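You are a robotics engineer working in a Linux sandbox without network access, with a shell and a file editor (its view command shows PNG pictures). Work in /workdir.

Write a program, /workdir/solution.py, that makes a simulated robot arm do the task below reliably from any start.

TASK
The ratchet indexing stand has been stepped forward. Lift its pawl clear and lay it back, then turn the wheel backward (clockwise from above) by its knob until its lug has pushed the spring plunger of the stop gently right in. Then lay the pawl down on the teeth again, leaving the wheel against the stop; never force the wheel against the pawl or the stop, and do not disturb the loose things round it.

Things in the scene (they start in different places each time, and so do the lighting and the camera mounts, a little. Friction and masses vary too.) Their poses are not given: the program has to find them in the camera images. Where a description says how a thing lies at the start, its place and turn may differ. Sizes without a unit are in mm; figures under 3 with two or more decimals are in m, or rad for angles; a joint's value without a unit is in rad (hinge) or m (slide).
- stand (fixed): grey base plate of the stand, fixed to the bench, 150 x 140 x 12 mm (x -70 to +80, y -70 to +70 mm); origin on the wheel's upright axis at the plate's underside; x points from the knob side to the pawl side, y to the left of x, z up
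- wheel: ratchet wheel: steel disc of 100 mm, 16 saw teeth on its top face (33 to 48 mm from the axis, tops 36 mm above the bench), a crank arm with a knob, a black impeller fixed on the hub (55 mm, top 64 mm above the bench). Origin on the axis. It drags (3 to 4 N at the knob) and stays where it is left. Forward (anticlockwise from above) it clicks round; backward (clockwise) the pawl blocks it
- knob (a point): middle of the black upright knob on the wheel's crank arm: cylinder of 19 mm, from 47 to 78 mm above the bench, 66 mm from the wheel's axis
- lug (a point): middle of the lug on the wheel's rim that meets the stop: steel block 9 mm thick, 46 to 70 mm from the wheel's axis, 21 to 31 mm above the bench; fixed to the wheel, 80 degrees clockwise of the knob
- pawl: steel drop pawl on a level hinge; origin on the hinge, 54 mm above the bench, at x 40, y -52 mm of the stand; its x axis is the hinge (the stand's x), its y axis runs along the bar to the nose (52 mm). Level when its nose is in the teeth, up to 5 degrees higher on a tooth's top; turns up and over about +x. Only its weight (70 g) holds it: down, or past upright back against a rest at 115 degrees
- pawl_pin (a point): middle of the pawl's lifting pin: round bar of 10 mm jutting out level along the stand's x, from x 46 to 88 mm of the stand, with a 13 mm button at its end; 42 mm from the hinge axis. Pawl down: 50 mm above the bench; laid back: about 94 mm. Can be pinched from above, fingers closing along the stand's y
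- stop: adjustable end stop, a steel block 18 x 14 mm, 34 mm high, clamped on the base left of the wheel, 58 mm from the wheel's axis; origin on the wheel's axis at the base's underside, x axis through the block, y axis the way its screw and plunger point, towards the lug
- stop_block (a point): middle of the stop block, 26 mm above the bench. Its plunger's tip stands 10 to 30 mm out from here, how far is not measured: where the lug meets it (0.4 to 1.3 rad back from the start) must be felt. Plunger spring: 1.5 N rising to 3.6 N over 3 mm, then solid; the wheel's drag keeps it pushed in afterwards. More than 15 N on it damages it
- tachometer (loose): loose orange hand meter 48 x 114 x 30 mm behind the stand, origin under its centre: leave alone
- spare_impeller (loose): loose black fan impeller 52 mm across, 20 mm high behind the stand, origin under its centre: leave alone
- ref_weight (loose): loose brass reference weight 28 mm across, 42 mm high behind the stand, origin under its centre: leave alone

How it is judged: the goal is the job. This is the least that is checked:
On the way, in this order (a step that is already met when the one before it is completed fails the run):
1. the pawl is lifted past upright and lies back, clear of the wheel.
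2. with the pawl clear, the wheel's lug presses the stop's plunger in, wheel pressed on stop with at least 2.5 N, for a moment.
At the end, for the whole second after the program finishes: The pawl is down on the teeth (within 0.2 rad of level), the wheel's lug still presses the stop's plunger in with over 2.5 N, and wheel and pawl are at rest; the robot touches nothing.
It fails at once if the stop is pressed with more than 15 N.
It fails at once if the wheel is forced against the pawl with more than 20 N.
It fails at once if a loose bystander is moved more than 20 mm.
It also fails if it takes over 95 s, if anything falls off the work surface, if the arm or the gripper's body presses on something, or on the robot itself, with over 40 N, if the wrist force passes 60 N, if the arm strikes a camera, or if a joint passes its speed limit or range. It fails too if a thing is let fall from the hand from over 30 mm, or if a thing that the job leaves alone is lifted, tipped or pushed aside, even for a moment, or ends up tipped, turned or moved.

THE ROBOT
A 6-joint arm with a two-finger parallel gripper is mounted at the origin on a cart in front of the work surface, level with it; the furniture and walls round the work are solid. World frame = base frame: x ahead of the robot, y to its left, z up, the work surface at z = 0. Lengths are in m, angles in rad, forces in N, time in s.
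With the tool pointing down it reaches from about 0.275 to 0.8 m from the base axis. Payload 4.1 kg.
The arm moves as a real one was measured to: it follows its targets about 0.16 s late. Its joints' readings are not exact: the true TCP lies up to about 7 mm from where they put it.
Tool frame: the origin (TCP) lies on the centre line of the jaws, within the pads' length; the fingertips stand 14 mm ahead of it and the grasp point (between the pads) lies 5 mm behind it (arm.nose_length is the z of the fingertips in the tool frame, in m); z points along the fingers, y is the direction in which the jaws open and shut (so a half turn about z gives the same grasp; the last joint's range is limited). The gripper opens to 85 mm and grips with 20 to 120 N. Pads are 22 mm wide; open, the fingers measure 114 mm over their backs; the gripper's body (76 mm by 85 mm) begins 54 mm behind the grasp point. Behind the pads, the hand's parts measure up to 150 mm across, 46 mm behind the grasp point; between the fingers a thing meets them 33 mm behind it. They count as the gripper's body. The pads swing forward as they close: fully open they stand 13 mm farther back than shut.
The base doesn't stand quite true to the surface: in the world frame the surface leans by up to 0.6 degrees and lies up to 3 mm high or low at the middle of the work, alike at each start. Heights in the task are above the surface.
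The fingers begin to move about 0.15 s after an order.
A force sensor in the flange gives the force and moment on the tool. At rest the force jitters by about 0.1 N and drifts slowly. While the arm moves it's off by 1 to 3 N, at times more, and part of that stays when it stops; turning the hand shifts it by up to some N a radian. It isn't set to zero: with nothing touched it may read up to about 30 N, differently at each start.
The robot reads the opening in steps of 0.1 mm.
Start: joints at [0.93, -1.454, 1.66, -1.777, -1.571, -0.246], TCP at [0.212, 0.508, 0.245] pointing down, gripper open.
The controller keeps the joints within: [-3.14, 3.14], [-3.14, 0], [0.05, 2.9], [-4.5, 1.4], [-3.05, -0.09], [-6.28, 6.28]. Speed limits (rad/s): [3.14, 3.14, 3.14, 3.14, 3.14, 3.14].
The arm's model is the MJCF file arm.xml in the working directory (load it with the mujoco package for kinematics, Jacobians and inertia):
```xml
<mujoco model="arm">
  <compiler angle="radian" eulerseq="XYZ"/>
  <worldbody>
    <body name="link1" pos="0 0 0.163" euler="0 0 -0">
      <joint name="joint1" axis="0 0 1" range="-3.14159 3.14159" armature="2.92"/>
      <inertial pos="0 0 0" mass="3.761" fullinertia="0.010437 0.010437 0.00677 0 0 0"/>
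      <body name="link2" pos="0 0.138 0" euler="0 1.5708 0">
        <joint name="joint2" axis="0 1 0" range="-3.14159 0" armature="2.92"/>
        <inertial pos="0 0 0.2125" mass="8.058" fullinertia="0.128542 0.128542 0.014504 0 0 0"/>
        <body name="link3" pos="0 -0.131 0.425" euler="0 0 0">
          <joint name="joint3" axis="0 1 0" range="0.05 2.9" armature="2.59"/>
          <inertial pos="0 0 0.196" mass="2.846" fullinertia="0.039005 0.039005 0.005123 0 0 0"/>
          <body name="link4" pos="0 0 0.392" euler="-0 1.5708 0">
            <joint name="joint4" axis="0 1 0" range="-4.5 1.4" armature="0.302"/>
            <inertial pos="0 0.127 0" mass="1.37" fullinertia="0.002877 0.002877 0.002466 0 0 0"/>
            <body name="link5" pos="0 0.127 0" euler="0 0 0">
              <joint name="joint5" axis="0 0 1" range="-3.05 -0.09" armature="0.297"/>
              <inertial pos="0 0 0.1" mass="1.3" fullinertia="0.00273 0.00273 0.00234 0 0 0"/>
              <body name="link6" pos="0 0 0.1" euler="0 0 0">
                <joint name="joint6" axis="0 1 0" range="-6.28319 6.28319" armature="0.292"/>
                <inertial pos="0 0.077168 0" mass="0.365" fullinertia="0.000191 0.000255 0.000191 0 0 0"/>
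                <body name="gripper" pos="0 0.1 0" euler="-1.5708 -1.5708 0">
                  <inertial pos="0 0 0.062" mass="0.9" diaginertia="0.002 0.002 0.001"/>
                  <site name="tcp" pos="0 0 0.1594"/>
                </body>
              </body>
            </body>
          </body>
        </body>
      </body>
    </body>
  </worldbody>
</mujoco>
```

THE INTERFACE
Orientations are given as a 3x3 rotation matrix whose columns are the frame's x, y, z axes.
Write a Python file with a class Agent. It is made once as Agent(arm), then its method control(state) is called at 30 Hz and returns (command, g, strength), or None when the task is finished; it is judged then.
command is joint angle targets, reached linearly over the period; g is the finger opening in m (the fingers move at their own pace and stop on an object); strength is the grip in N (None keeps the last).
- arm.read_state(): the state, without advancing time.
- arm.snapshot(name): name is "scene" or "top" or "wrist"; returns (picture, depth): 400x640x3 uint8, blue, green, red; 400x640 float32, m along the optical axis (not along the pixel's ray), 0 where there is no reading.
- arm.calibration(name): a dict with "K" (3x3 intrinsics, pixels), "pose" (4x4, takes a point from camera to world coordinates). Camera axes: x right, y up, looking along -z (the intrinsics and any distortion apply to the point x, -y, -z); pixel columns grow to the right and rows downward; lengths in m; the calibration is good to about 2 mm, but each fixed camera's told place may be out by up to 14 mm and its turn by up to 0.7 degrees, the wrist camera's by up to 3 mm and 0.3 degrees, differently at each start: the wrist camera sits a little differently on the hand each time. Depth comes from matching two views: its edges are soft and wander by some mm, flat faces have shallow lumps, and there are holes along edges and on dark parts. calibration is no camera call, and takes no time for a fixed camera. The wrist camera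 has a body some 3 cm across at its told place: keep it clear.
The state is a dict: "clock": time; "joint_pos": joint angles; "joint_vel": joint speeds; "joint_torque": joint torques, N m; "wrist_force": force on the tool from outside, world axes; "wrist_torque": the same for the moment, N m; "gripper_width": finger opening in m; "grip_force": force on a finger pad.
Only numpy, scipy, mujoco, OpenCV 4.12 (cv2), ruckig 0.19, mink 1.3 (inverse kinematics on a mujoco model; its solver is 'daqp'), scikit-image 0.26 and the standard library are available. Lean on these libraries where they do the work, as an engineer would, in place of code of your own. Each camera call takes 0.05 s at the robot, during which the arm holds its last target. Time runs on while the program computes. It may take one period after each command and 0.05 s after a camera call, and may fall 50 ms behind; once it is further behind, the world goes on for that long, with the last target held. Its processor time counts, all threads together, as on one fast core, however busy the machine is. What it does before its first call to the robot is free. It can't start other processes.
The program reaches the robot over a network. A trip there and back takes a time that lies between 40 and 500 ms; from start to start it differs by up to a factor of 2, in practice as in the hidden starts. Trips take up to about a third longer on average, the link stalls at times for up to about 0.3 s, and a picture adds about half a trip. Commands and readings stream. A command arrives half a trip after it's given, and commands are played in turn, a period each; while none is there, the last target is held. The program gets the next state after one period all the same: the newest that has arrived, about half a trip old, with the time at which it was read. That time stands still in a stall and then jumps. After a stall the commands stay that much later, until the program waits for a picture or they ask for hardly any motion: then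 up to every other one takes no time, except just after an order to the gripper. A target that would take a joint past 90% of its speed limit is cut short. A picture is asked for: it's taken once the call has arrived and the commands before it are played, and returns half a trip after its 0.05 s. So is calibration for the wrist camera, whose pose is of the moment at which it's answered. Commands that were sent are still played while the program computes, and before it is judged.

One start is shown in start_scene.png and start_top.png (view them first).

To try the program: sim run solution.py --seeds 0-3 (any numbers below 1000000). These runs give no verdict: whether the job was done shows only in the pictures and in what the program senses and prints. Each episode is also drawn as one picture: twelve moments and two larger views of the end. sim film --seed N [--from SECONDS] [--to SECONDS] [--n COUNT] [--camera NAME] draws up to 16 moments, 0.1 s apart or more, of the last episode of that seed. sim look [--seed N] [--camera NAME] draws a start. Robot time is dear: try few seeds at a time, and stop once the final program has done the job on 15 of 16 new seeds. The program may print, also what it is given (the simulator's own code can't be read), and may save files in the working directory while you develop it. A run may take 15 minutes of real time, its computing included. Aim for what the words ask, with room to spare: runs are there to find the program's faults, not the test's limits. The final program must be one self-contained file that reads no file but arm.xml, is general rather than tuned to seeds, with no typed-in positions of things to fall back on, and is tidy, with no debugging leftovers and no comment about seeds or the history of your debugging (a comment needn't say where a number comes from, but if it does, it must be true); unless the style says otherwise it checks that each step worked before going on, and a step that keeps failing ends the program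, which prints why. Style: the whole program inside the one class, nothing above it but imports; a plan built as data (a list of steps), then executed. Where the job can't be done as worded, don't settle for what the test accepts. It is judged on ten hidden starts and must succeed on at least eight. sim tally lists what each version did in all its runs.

View /workdir/start_scene.png

View /workdir/start_top.png

```bash
cd /workdir; ls -la; cat arm.xml | head -5; sim --help; nproc; python -V
```

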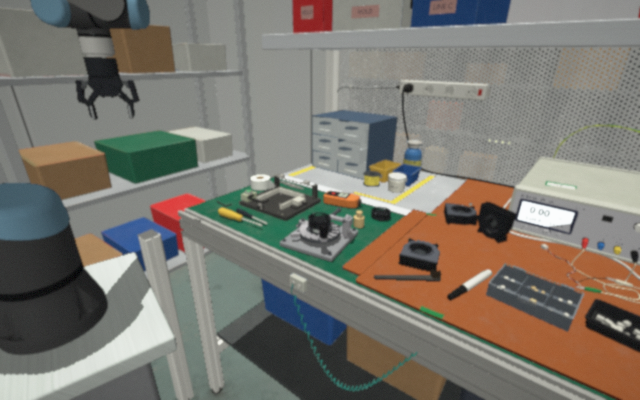

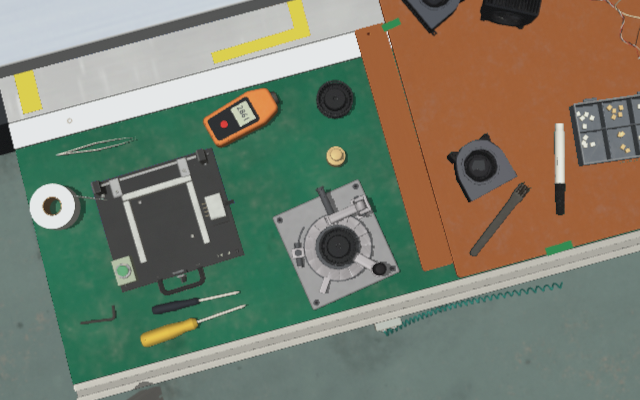

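```text
total 684
drwxr-xr-x  3 agent agent   4096 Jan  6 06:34 .
drwxr-xr-x 23 root  root    4096 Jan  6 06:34 ..
-rw-r--r--  1 agent agent   1908 Jan  1  1970 arm.xml
drwxr-xr-x  2 agent agent   4096 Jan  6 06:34 pics
-rw-r--r--  1 agent agent 380042 Jan  1  1970 start_scene.png
-rw-r--r--  1 agent agent 300657 Jan  1  1970 start_top.png
<mujoco model="arm">
  <compiler angle="radian" eulerseq="XYZ"/>
  <worldbody>
    <body name="link1" pos="0 0 0.163" euler="0 0 -0">
      <joint name="joint1" axis="0 0 1" range="-3.14159 3.14159" armature="2.92"/>
usage: sim [-h] {run,look,film,tally} ...

positional arguments:
  {run,look,film,tally}

options:
  -h, --help            show this help message and exit
4
Python 3.13.15
```

```bash
cd /workdir; for c in run look film tally; do sim $c --help; done; ls pics; python -c "
import cv2
i=cv2.imread('start_top.png')[165:325,255:415]
cv2.imwrite('z.png',cv2.resize(i,None,fx=6,fy=6,interpolation=cv2.INTER_CUBIC))"
```

View /workdir/z.png

```text
usage: sim run [-h] [--seeds SEEDS] [--film] program

positional arguments:
  program

options:
  -h, --help     show this help message and exit
  --seeds SEEDS
  --film
usage: sim look [-h] [--seed SEED] [--camera CAMERA]

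options:
  -h, --help       show this help message and exit
  --seed SEED
  --camera CAMERA
usage: sim film [-h] [--seed SEED] [--from START] [--to STOP] [--n N]
                [--camera CAMERA]

options:
  -h, --help       show this help message and exit
  --seed SEED
  --from START
  --to STOP
  --n N
  --camera CAMERA
usage: sim tally [-h] [program]

positional arguments:
  program

options:
  -h, --help  show this help message and exit
```

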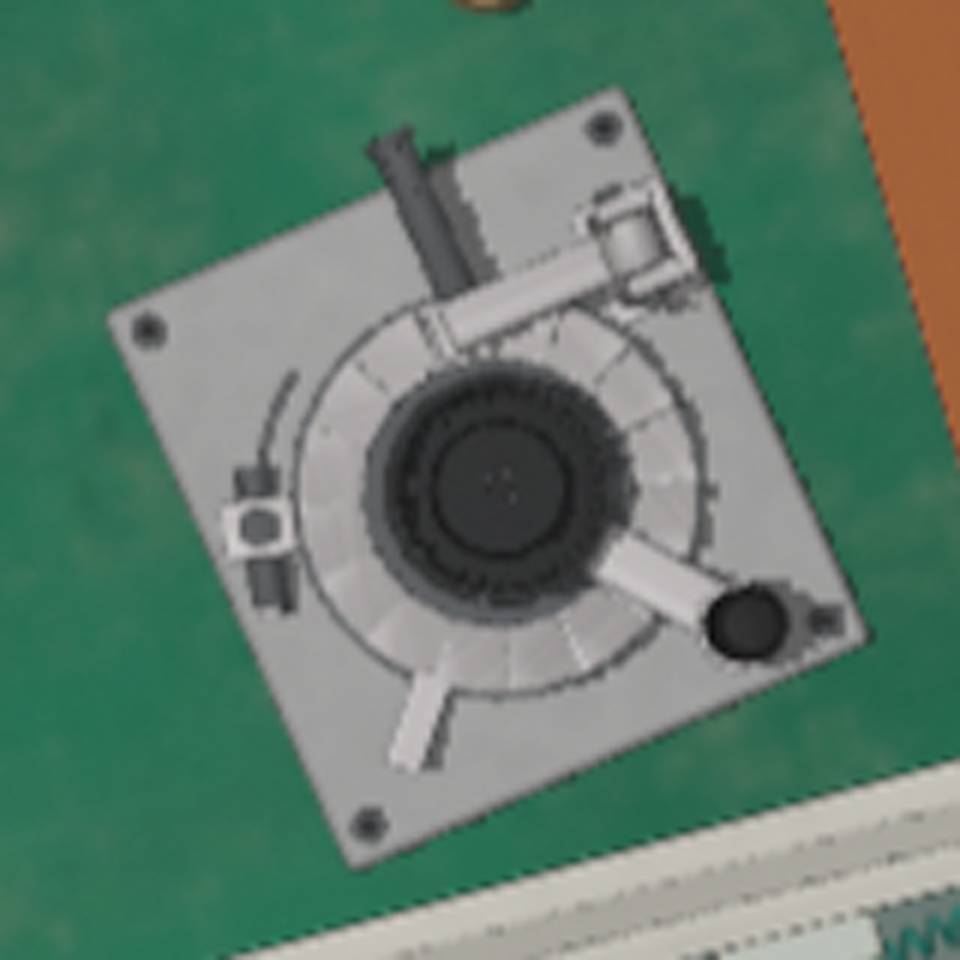

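```bash
cd /workdir; mkdir -p d; cat > probe0.py <<'E'
import numpy as np, pickle, time
class Agent:
    def __init__(s, arm):
        s.arm=arm
    def control(s, st):
        o={}
        for c in ('top','scene','wrist'):
            o[c]=(s.arm.snapshot(c), s.arm.calibration(c))
            print(c, o[c][1], s.arm.read_state()['clock'])
        o['st']=st
        print(st, s.arm.nose_length, [a for a in dir(s.arm) if a[0]!='_'])
        pickle.dump(o,open('d/p0_%d.pk'%(time.time()*1000),'wb'))
        return None
E
sim run probe0.py --seeds 0-1; for s in 2 3 4 5 6 7; do sim look --seed $s --camera top; done; ls d pics
```

```text
seed 0: ran (1.9 s)
  peaks (forces smoothed over 0.04 s; joint_speed as a share of its limit): {'wrist_N': 0.02, 'joint_speed': 0.0}
  printed:
    top {'K': array([[934.46160465,   0.        , 310.28733361],
           [  0.        , 934.46160465, 197.98518485],
           [  0.        ,   0.        ,   1.        ]]), 'pose': array([[-0.00302408,  0.99682729, -0.07953748,  0.49528212],
           [-0.99998946, -0.00328931, -0.00320382,  0.00523992],
           [-0.00345527,  0.07952695,  0.99682673,  1.38385398],
           [ 0.        ,  0.        ,  0.        ,  1.        ]])} 0.125
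    scene {'K': array([[334.54625784,   0.        , 319.50977233],
           [  0.        , 334.54625784, 205.35283043],
           [  0.        ,   0.        ,   1.        ]]), 'pose': array([[ 0.78324403,  0.28330531, -0.55341385,  0.10887618],
           [-0.62011962,  0.29227997, -0.72802753, -0.63429816],
           [-0.04450228,  0.913406  ,  0.40460973,  0.41417269],
           [ 0.        ,  0.        ,  0.        ,  1.        ]])} 0.3
    wrist {'K': array([[339.42966944,   0.        , 320.39762598],
           [  0.        , 339.42966944, 201.38367111],
           [  0.        ,   0.        ,   1.        ]]), 'pose': array([[ 9.22562990e-01,  3.68946262e-01,  1.12943280e-01,
             2.56684272e-01],
           [-3.85845220e-01,  8.81394597e-01,  2.72519779e-01,
             5.71566123e-01],
           [ 9.97556887e-04, -2.94995287e-01,  9.55498187e-01,
             3.74108846e-01],
           [ 0.00000000e+00,  0.00000000e+00,  0.00000000e+00,
             1.00000000e+00]])} 0.5583
    {'clock': 0.0, 'joint_pos': array([ 0.929904, -1.4535  ,  1.660008, -1.777296, -1.5708  , -0.246108]), 'joint_vel': array([ 1.03800239e-03, -5.10384382e-04, -2.12618922e-03, -5.07191006e-04,
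           -1.46119016e-03, -2.45479495e-05]), 'joint_torque': array([-2.35941400e-01, -2.79333502e+01, -2.26673600e+01, -2.55411289e+00,
           -1.77238708e-02,  1.46564415e-02]), 'wrist_force': array([  6.03341375,  11.0508024 , -18.47530072]), 'wrist_torque': array([ 0.26755961, -0.34945216, -0.1205077 ]), 'grip_force': 0.0, 'gripper_width': 0.085384} 0.014 ['IKError', 'calibration', 'nose_length', 'read_state', 'snapshot']
seed 1: ran (1.7 s)
  peaks (forces smoothed over 0.04 s; joint_speed as a share of its limit): {'wrist_N': 0.02, 'joint_speed': 0.0}
  printed:
    top {'K': array([[934.46160465,   0.        , 310.28733361],
           [  0.        , 934.46160465, 197.98518485],
           [  0.        ,   0.        ,   1.        ]]), 'pose': array([[-0.01900952,  0.99826683, -0.05569535,  0.48507986],
           [-0.99981001, -0.01921999, -0.00324569, -0.00238182],
           [-0.00431053,  0.05562307,  0.99844253,  1.37306283],
           [ 0.        ,  0.        ,  0.        ,  1.        ]])} 0.0917
    scene {'K': array([[334.54625784,   0.        , 319.50977233],
           [  0.        , 334.54625784, 205.35283043],
           [  0.        ,   0.        ,   1.        ]]), 'pose': array([[ 0.78501635,  0.26000786, -0.56226795,  0.12846906],
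           [-0.61933798,  0.31032374, -0.72119321, -0.6135538 ],
           [-0.01303081,  0.91438235,  0.40464195,  0.40912119],
           [ 0.        ,  0.        ,  0.        ,  1.        ]])} 0.2083
    wrist {'K': array([[339.42966944,   0.        , 320.39762598],
           [  0.        , 339.42966944, 201.38367111],
           [  0.        ,   0.        ,   1.        ]]), 'pose': array([[ 9.22562960e-01,  3.68946353e-01,  1.12943235e-01,
             2.56684973e-01],
           [-3.85845293e-01,  8.81394619e-01,  2.72519606e-01,
             5.71565756e-01],
           [ 9.97554833e-04, -2.94995110e-01,  9.55498242e-01,
             3.74109274e-01],
           [ 0.00000000e+00,  0.00000000e+00,  0.00000000e+00,
             1.00000000e+00]])} 0.3833
    {'clock': 0.0, 'joint_pos': array([ 0.929904, -1.4535  ,  1.659996, -1.777296, -1.5708  , -0.246096]), 'joint_vel': array([-0.00029388,  0.0004285 , -0.00184212,  0.00021424,  0.00224503,
            0.00165599]), 'joint_torque': array([-2.27978062e-01, -2.79815045e+01, -2.26491849e+01, -2.54865937e+00,
            2.28555242e-02,  3.41644402e-02]), 'wrist_force': array([  1.49496189, -10.92392858,  -4.77459841]), 'wrist_torque': array([-0.1078816 ,  0.04882897, -0.12841452]), 'grip_force': 0.0, 'gripper_width': 0.085384} 0.014 ['IKError', 'calibration', 'nose_length', 'read_state', 'snapshot']
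2 run
picture: /workdir/pics/look_1.png
picture: /workdir/pics/look_2.png
picture: /workdir/pics/look_3.png
picture: /workdir/pics/look_4.png
picture: /workdir/pics/look_5.png
picture: /workdir/pics/look_6.png
d:
p0_1799217286625.pk
p0_1799217287013.pk

pics:
look_1.png
look_2.png
look_3.png
look_4.png
look_5.png
look_6.png
```

```bash
cd /workdir; python -c "
import cv2,numpy as np,pickle,glob
I=[cv2.imread(f'pics/look_{i}.png') for i in range(1,7)]
print(I[0].shape)
I=[cv2.resize(i,(640,400)) for i in I]
cv2.imwrite('z.png',np.vstack([np.hstack(I[i:i+2]) for i in (0,2,4)]))
R=[]
for f in sorted(glob.glob('d/p0*')):
    o=pickle.load(open(f,'rb'))
    (im,d),c=o['top']
    K=c['K'];T=c['pose'];v,u=np.mgrid[:400,:640]
    P=np.stack([(u-K[0,2])/K[0,0]*d,-(v-K[1,2])/K[1,1]*d,-d],-1)@T[:3,:3].T+T[:3,3]
    h=cv2.applyColorMap(np.clip((P[...,2]+.02)/.11*255,0,255).astype('uint8'),cv2.COLORMAP_TURBO);h[d==0]=0
    R.append(np.hstack([im,h]))
    print(P[250,340])
cv2.imwrite('z2.png',np.vstack(R))
"
```

View /workdir/z.png

View /workdir/z2.png

```text
(400, 640, 3)
[ 0.48443547 -0.0396169   0.01555636]
[ 0.52717109 -0.03257857  0.05083904]
```

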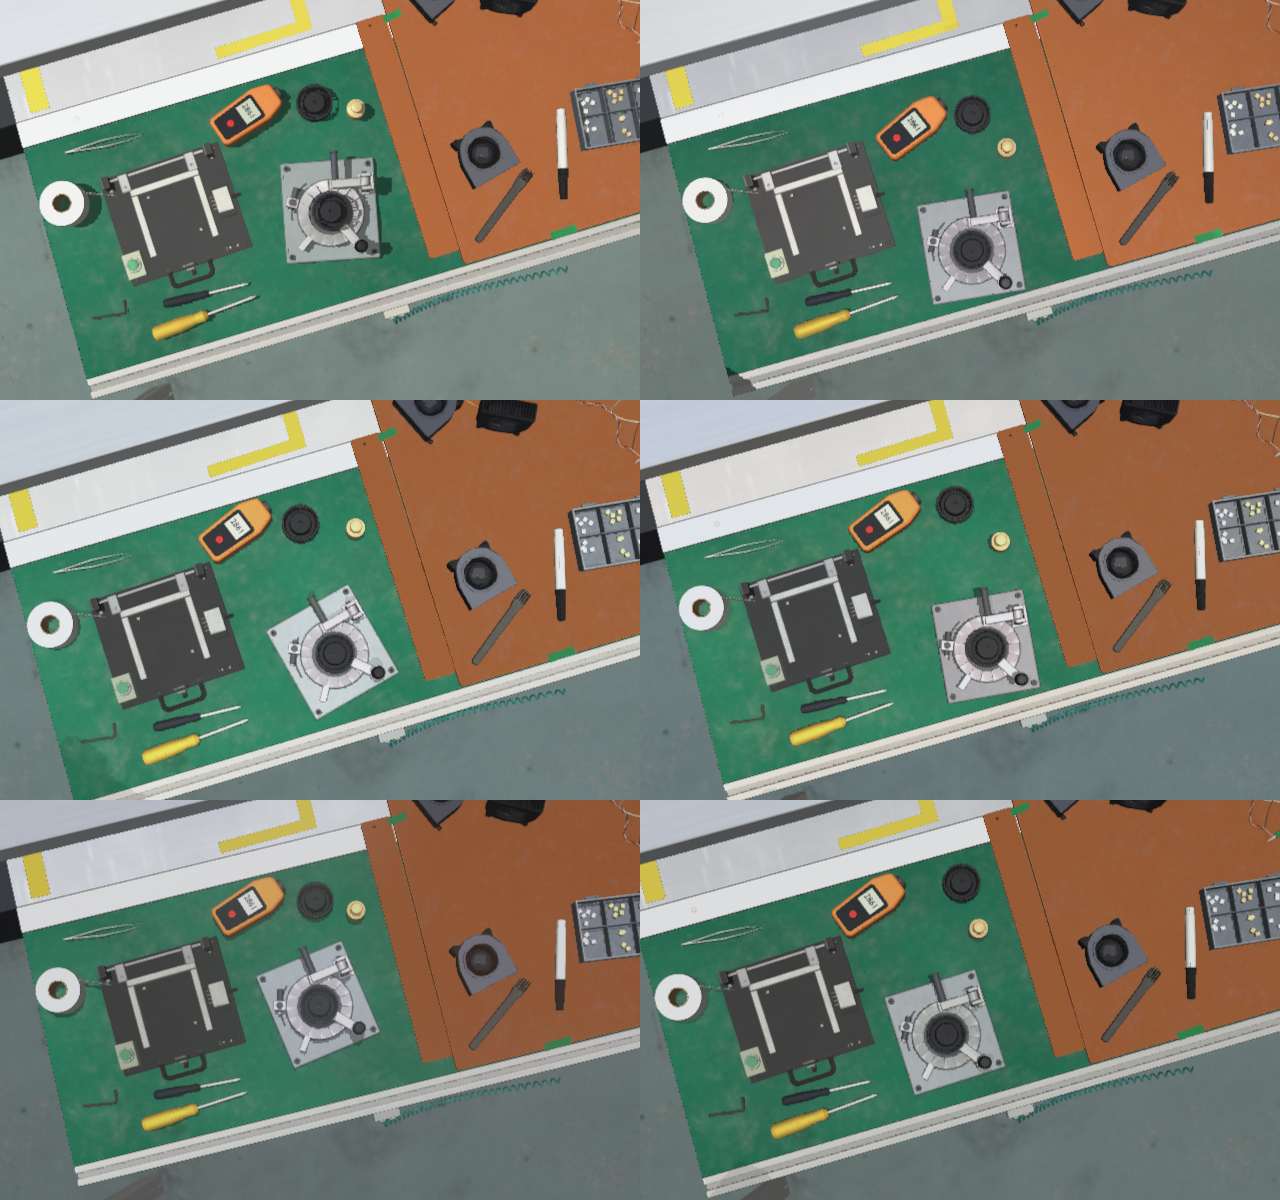

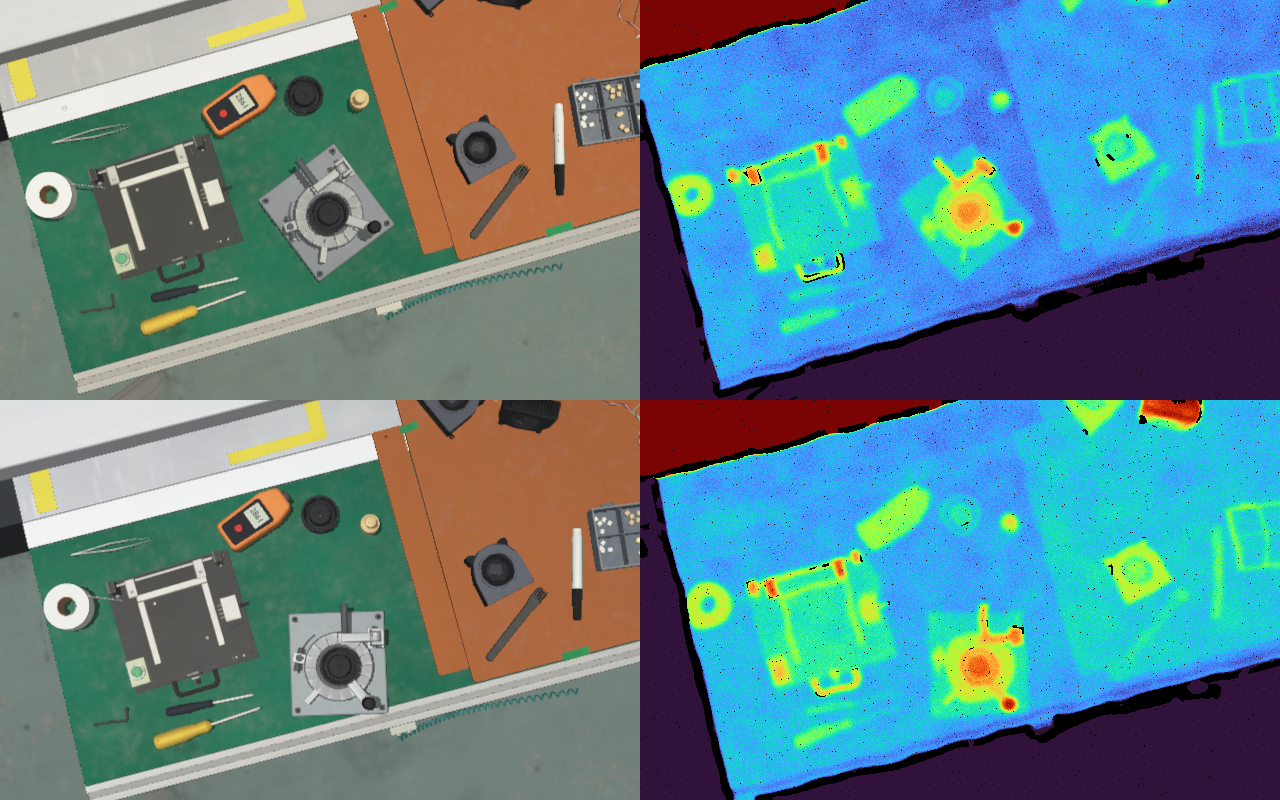

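```bash
cd /workdir; cat > t0.py <<'E'
import cv2,numpy as np,pickle,glob,mujoco
np.set_printoptions(precision=4,suppress=True)
m=mujoco.MjModel.from_xml_path('arm.xml');d=mujoco.MjData(m)
o=pickle.load(open(sorted(glob.glob('d/p0*'))[0],'rb'))
d.qpos[:]=o['st']['joint_pos'];mujoco.mj_kinematics(m,d)
T=np.eye(4);T[:3,:3]=d.site_xmat[0].reshape(3,3);T[:3,3]=d.site_xpos[0]
print(T);print(np.linalg.inv(T)@o['wrist'][1]['pose'])
(im,dp),c=o['wrist']
h=cv2.applyColorMap(np.clip(dp/.5*255,0,255).astype('uint8'),cv2.COLORMAP_TURBO);h[dp==0]=0
cv2.imwrite('z.png',np.hstack([im,h]))
E
python t0.py
```

View /workdir/z.png

```text
[[ 0.3846  0.9231  0.      0.2115]
 [ 0.9231 -0.3846 -0.      0.5077]
 [-0.      0.     -1.      0.2453]
 [ 0.      0.      0.      1.    ]]
[[-0.0013  0.9555  0.295   0.0763]
 [ 1.      0.0016 -0.0006  0.0171]
 [-0.001   0.295  -0.9555 -0.1288]
 [ 0.      0.      0.      1.    ]]
```

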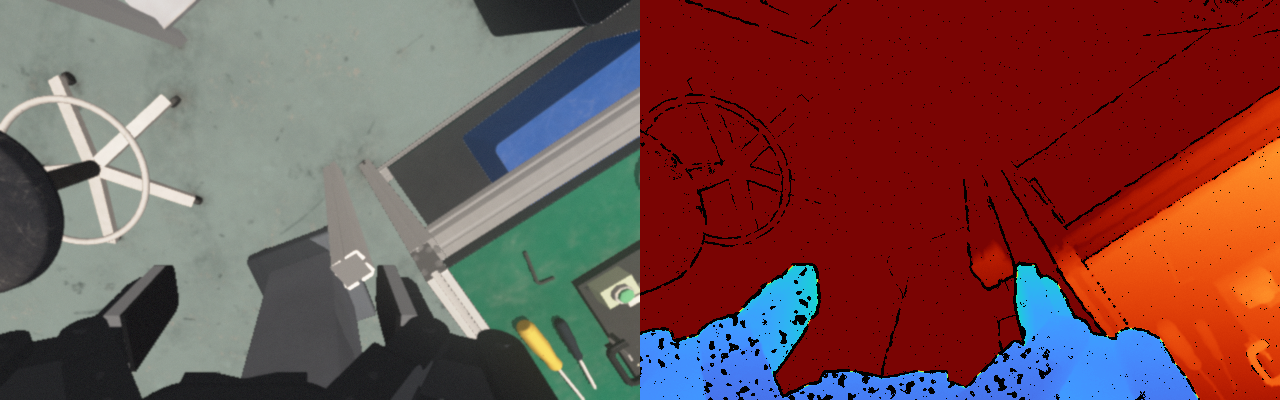

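```bash
cd /workdir; cat > base.py <<'E'
import cv2
import mink
import mujoco
import numpy as np
import ruckig
from scipy import ndimage, optimize
from scipy.spatial.transform import Rotation
import pickle, time

class Agent:
    DT = 1/30
    def __init__(self, arm):
        cv2.setNumThreads(1)
        self.arm = arm
        self.model = mujoco.MjModel.from_xml_path("arm.xml")
        self.data = mujoco.MjData(self.model)
        self.ik = mink.Configuration(self.model)
        self.ik_task = mink.FrameTask("tcp", "site", position_cost=1.0, orientation_cost=0.3)
        self.opening, self.strength = 0.085, 20.0
        self.steps=None
        self.log=[]; self.pics=[]; self.tag=''
    def control(self, state):
        self.state = state
        if self.steps is None:
            self.q = np.array(state["joint_pos"])
            self.pos, self.yaw = self.forward(self.q)
            self.steps = self.execute()
        try:
            next(self.steps)
        except StopIteration:
            pickle.dump((self.log,self.pics),open('d/r_%d.pk'%(time.time()*1000),'wb'))
            return None
        self.log.append((state,self.pos.copy(),self.yaw,self.opening,self.forward(state['joint_pos'])[0],self.tag))
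        return self.q.copy(), self.opening, self.strength
    def forward(self, q):
        self.data.qpos[:] = q
        mujoco.mj_kinematics(self.model, self.data)
        axes = self.data.site_xmat[0].reshape(3, 3)
        return self.data.site_xpos[0].copy(), np.arctan2(axes[1, 0], axes[0, 0])
    def aim(self, pos, yaw):
        turn = mink.SO3.from_z_radians(yaw) @ mink.SO3.from_x_radians(np.pi)
        self.ik_task.set_target(mink.SE3.from_rotation_and_translation(turn, np.asarray(pos, float)))
        self.ik.update(self.q)
        for _ in range(3):
            self.ik.integrate_inplace(mink.solve_ik(self.ik, [self.ik_task], 1.0, "daqp", damping=1e-9), 1.0)
        self.q, self.pos, self.yaw = self.ik.q.copy(), np.array(pos, float), yaw
    def profile(self, length, speed, ramp=0.35):
        if length < 1e-6:
            return [1.0]
        request = ruckig.InputParameter(1)
        request.current_position, request.target_position = [0.0], [1.0]
        rate = speed / length
        request.max_velocity, request.max_acceleration, request.max_jerk = [rate], [rate / ramp], [3 * rate / ramp**2]
        path = ruckig.Trajectory(1)
        ruckig.Ruckig(1).calculate(request, path)
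        return [path.at_time(min(t, path.duration))[0][0] for t in np.arange(self.DT, path.duration + self.DT, self.DT)]
    def move(self, pos, yaw=None, speed=0.15):
        start, yaw0 = self.pos, self.yaw
        yaw = yaw0 if yaw is None else yaw
        for s in self.profile(max(np.linalg.norm(pos - start), 0.15 * abs(yaw - yaw0)), speed):
            self.aim(start + s * (pos - start), yaw0 + s * (yaw - yaw0))
            yield
    def wait(self,t):
        for _ in range(int(t*30)): yield
    def settle(self):
        for _ in range(60):
            yield
            if np.abs(self.state['joint_pos']-self.q).max()<5e-4 and np.abs(self.state['joint_vel']).max()<0.01: return
        print('no settle',self.state['joint_pos']-self.q)
    def look(self, name):
        picture, depth = self.arm.snapshot(name)
        camera = self.arm.calibration(name)
        self.pics.append((name,self.tag,picture,depth,camera,self.pos.copy(),self.yaw))
        return picture, depth, camera
    @staticmethod
    def cloud(depth, camera):
        K, pose = camera["K"], camera["pose"]
        v, u = np.nonzero(depth > 0)
        d = depth[v, u]
        return np.c_[(u - K[0, 2]) / K[0, 0] * d, (K[1, 2] - v) / K[1, 1] * d, -d] @ pose[:3, :3].T + pose[:3, 3]
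    def coarse(self, depth, camera):
        cell=0.003
        p = self.cloud(depth, camera)
        p = p[(np.abs(p[:,2]-0.03)<0.09)&(np.hypot(p[:,0],p[:,1])<0.85)]
        lo = p[:,:2].min(0)
        ij = ((p[:,:2]-lo)/cell).round().astype(int)
        shape = ij.max(0)+1
        flat=np.ravel_multi_index(ij.T,shape)
        n=np.bincount(flat,minlength=shape.prod()).reshape(shape)
        h=np.bincount(flat,p[:,2],shape.prod()).reshape(shape)/np.maximum(n,1)
        bench=np.median(p[:,2])
        h=np.where(n>0,h-bench,0).astype(np.float32)
        h=cv2.copyMakeBorder(h,15,15,15,15,cv2.BORDER_CONSTANT,value=0); lo=lo-15*cell
        g=np.arange(-32,33)*cell
        X,Y=np.meshgrid(g,g,indexing='ij')
        best=(-1,)
        for a in np.radians(np.arange(-180,180,5)):
            x,y=(np.cos(a)*X+np.sin(a)*Y)*1e3,(np.cos(a)*Y-np.sin(a)*X)*1e3
            r=np.hypot(x,y)
            t=np.zeros_like(x)
            for m,z in (((abs(x-5)<75)&(abs(y)<70),12),(r<50,33),((abs(x-67)<21)&(abs(y+10)<5),53),((abs(x-40)<6)&(abs(y+30)<32),58),(r<27,60)):
                t[m]=z
            sc=cv2.matchTemplate(h,cv2.GaussianBlur(t.astype(np.float32),(0,0),1),cv2.TM_CCOEFF_NORMED)
            _,s,_,(j,i)=cv2.minMaxLoc(sc)
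            if s>best[0]: best=(s,lo+(np.array([i,j])+32)*cell,a)
        return best
E
cat base.py > probe1.py; cat >> probe1.py <<'E'
    def execute(self):
        im,d,c=self.look('top')
        t=time.process_time()
        s,xy,a=self.coarse(d,c); print(s,xy,np.degrees(a),time.process_time()-t)
        R=Rotation.from_euler('z',a).as_matrix(); o=np.r_[xy,0]
        yield from self.move(o+R@[-.03,0,.2],a,0.35)
        for p,ya in (([-.03,0,.14],0),([-.03,.02,.11],0),([.068,-.01,.1],0),([0.03,0,.14],np.pi)):
            yield from self.move(o+R@p,a+ya,0.25)
            yield from self.settle()
            print(self.state['clock'],self.state['wrist_force'])
            self.look('wrist')
        self.opening=0.0
        yield from self.wait(1.5)
        self.look('wrist')
E
sim run probe1.py --seeds 0-2; ls d
```

```text
seed 0: ran (12.75 s, 0.09 s of it while the program computed)
  peaks (forces smoothed over 0.04 s; joint_speed as a share of its limit): {'wrist_N': 1.19, 'joint_speed': 0.53}
  printed:
    0.9052538275718689 [ 0.50564542 -0.03058261] 0.0 0.21483248300000002
    3.5167 [  9.61913073   6.78592619 -18.45966145]
    4.75 [ 10.19821939   6.11570101 -18.06954912]
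    6.2833 [ 10.05309125   6.95890258 -19.56995966]
    9.3833 [ -0.98559604   4.20161161 -18.86321443]
seed 1: ran (12.12 s, 0.12 s of it while the program computed)
  peaks (forces smoothed over 0.04 s; joint_speed as a share of its limit): {'wrist_N': 1.2, 'joint_speed': 0.53}
  printed:
    0.9068378806114197 [ 0.53800525 -0.02186385] 35.0 0.24385964700000007
    3.5583 [ -0.36902376 -11.03850589  -4.61254927]
    4.625 [ -0.38932991 -11.91750498  -5.03901141]
    6.0167 [ -1.06586273 -11.13805891  -4.91072967]
    8.9667 [-1.08522693 -3.1923022  -4.5812889 ]
seed 2: ran (12.45 s, 0.11 s of it while the program computed)
  peaks (forces smoothed over 0.04 s; joint_speed as a share of its limit): {'wrist_N': 1.19, 'joint_speed': 0.53}
  printed:
    0.9033738374710083 [ 0.56942574 -0.0334152 ] 5.0 0.23078793100000006
    3.5917 [ -0.85849745  -5.67158801 -15.51192043]
    4.7333 [ -1.08842166  -4.68729278 -14.86868913]
    6.1917 [ -2.02838917  -4.3401073  -15.7717934 ]
    9.2 [ -1.38643014  -1.97273573 -16.36858765]
seed 0 drawn, picture: /workdir/pics/film_5_0.png
seed 1 drawn, picture: /workdir/pics/film_5_1.png
seed 2 drawn, picture: /workdir/pics/film_5_2.png
3 run
p0_1799217286625.pk
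p0_1799217287013.pk
r_1799217491821.pk
r_1799217492144.pk
r_1799217493185.pk
```

```bash
cd /workdir; cat > t1.py <<'E'
import cv2,numpy as np,pickle,glob,sys
from base import Agent
log,pics=pickle.load(open(sorted(glob.glob('d/r_*'))[int(sys.argv[1])],'rb'))
R=[]
for n,tag,im,d,c,p,y in pics[1:]:
    if tag=='' and len(R)==3: R.append(None); continue
    P=Agent.cloud(d,c); z=np.zeros(d.shape); z[d>0]=P[:,2]
    h=cv2.applyColorMap(np.clip((z+.01)/.1*255,0,255).astype('uint8'),cv2.COLORMAP_TURBO);h[d==0]=0
    R.append(np.hstack([im,h]))
cv2.imwrite('z.png',np.vstack([r for r in R if r is not None]))
E
python t1.py 0
```

View /workdir/z.png

View /workdir/pics/film_5_0.png

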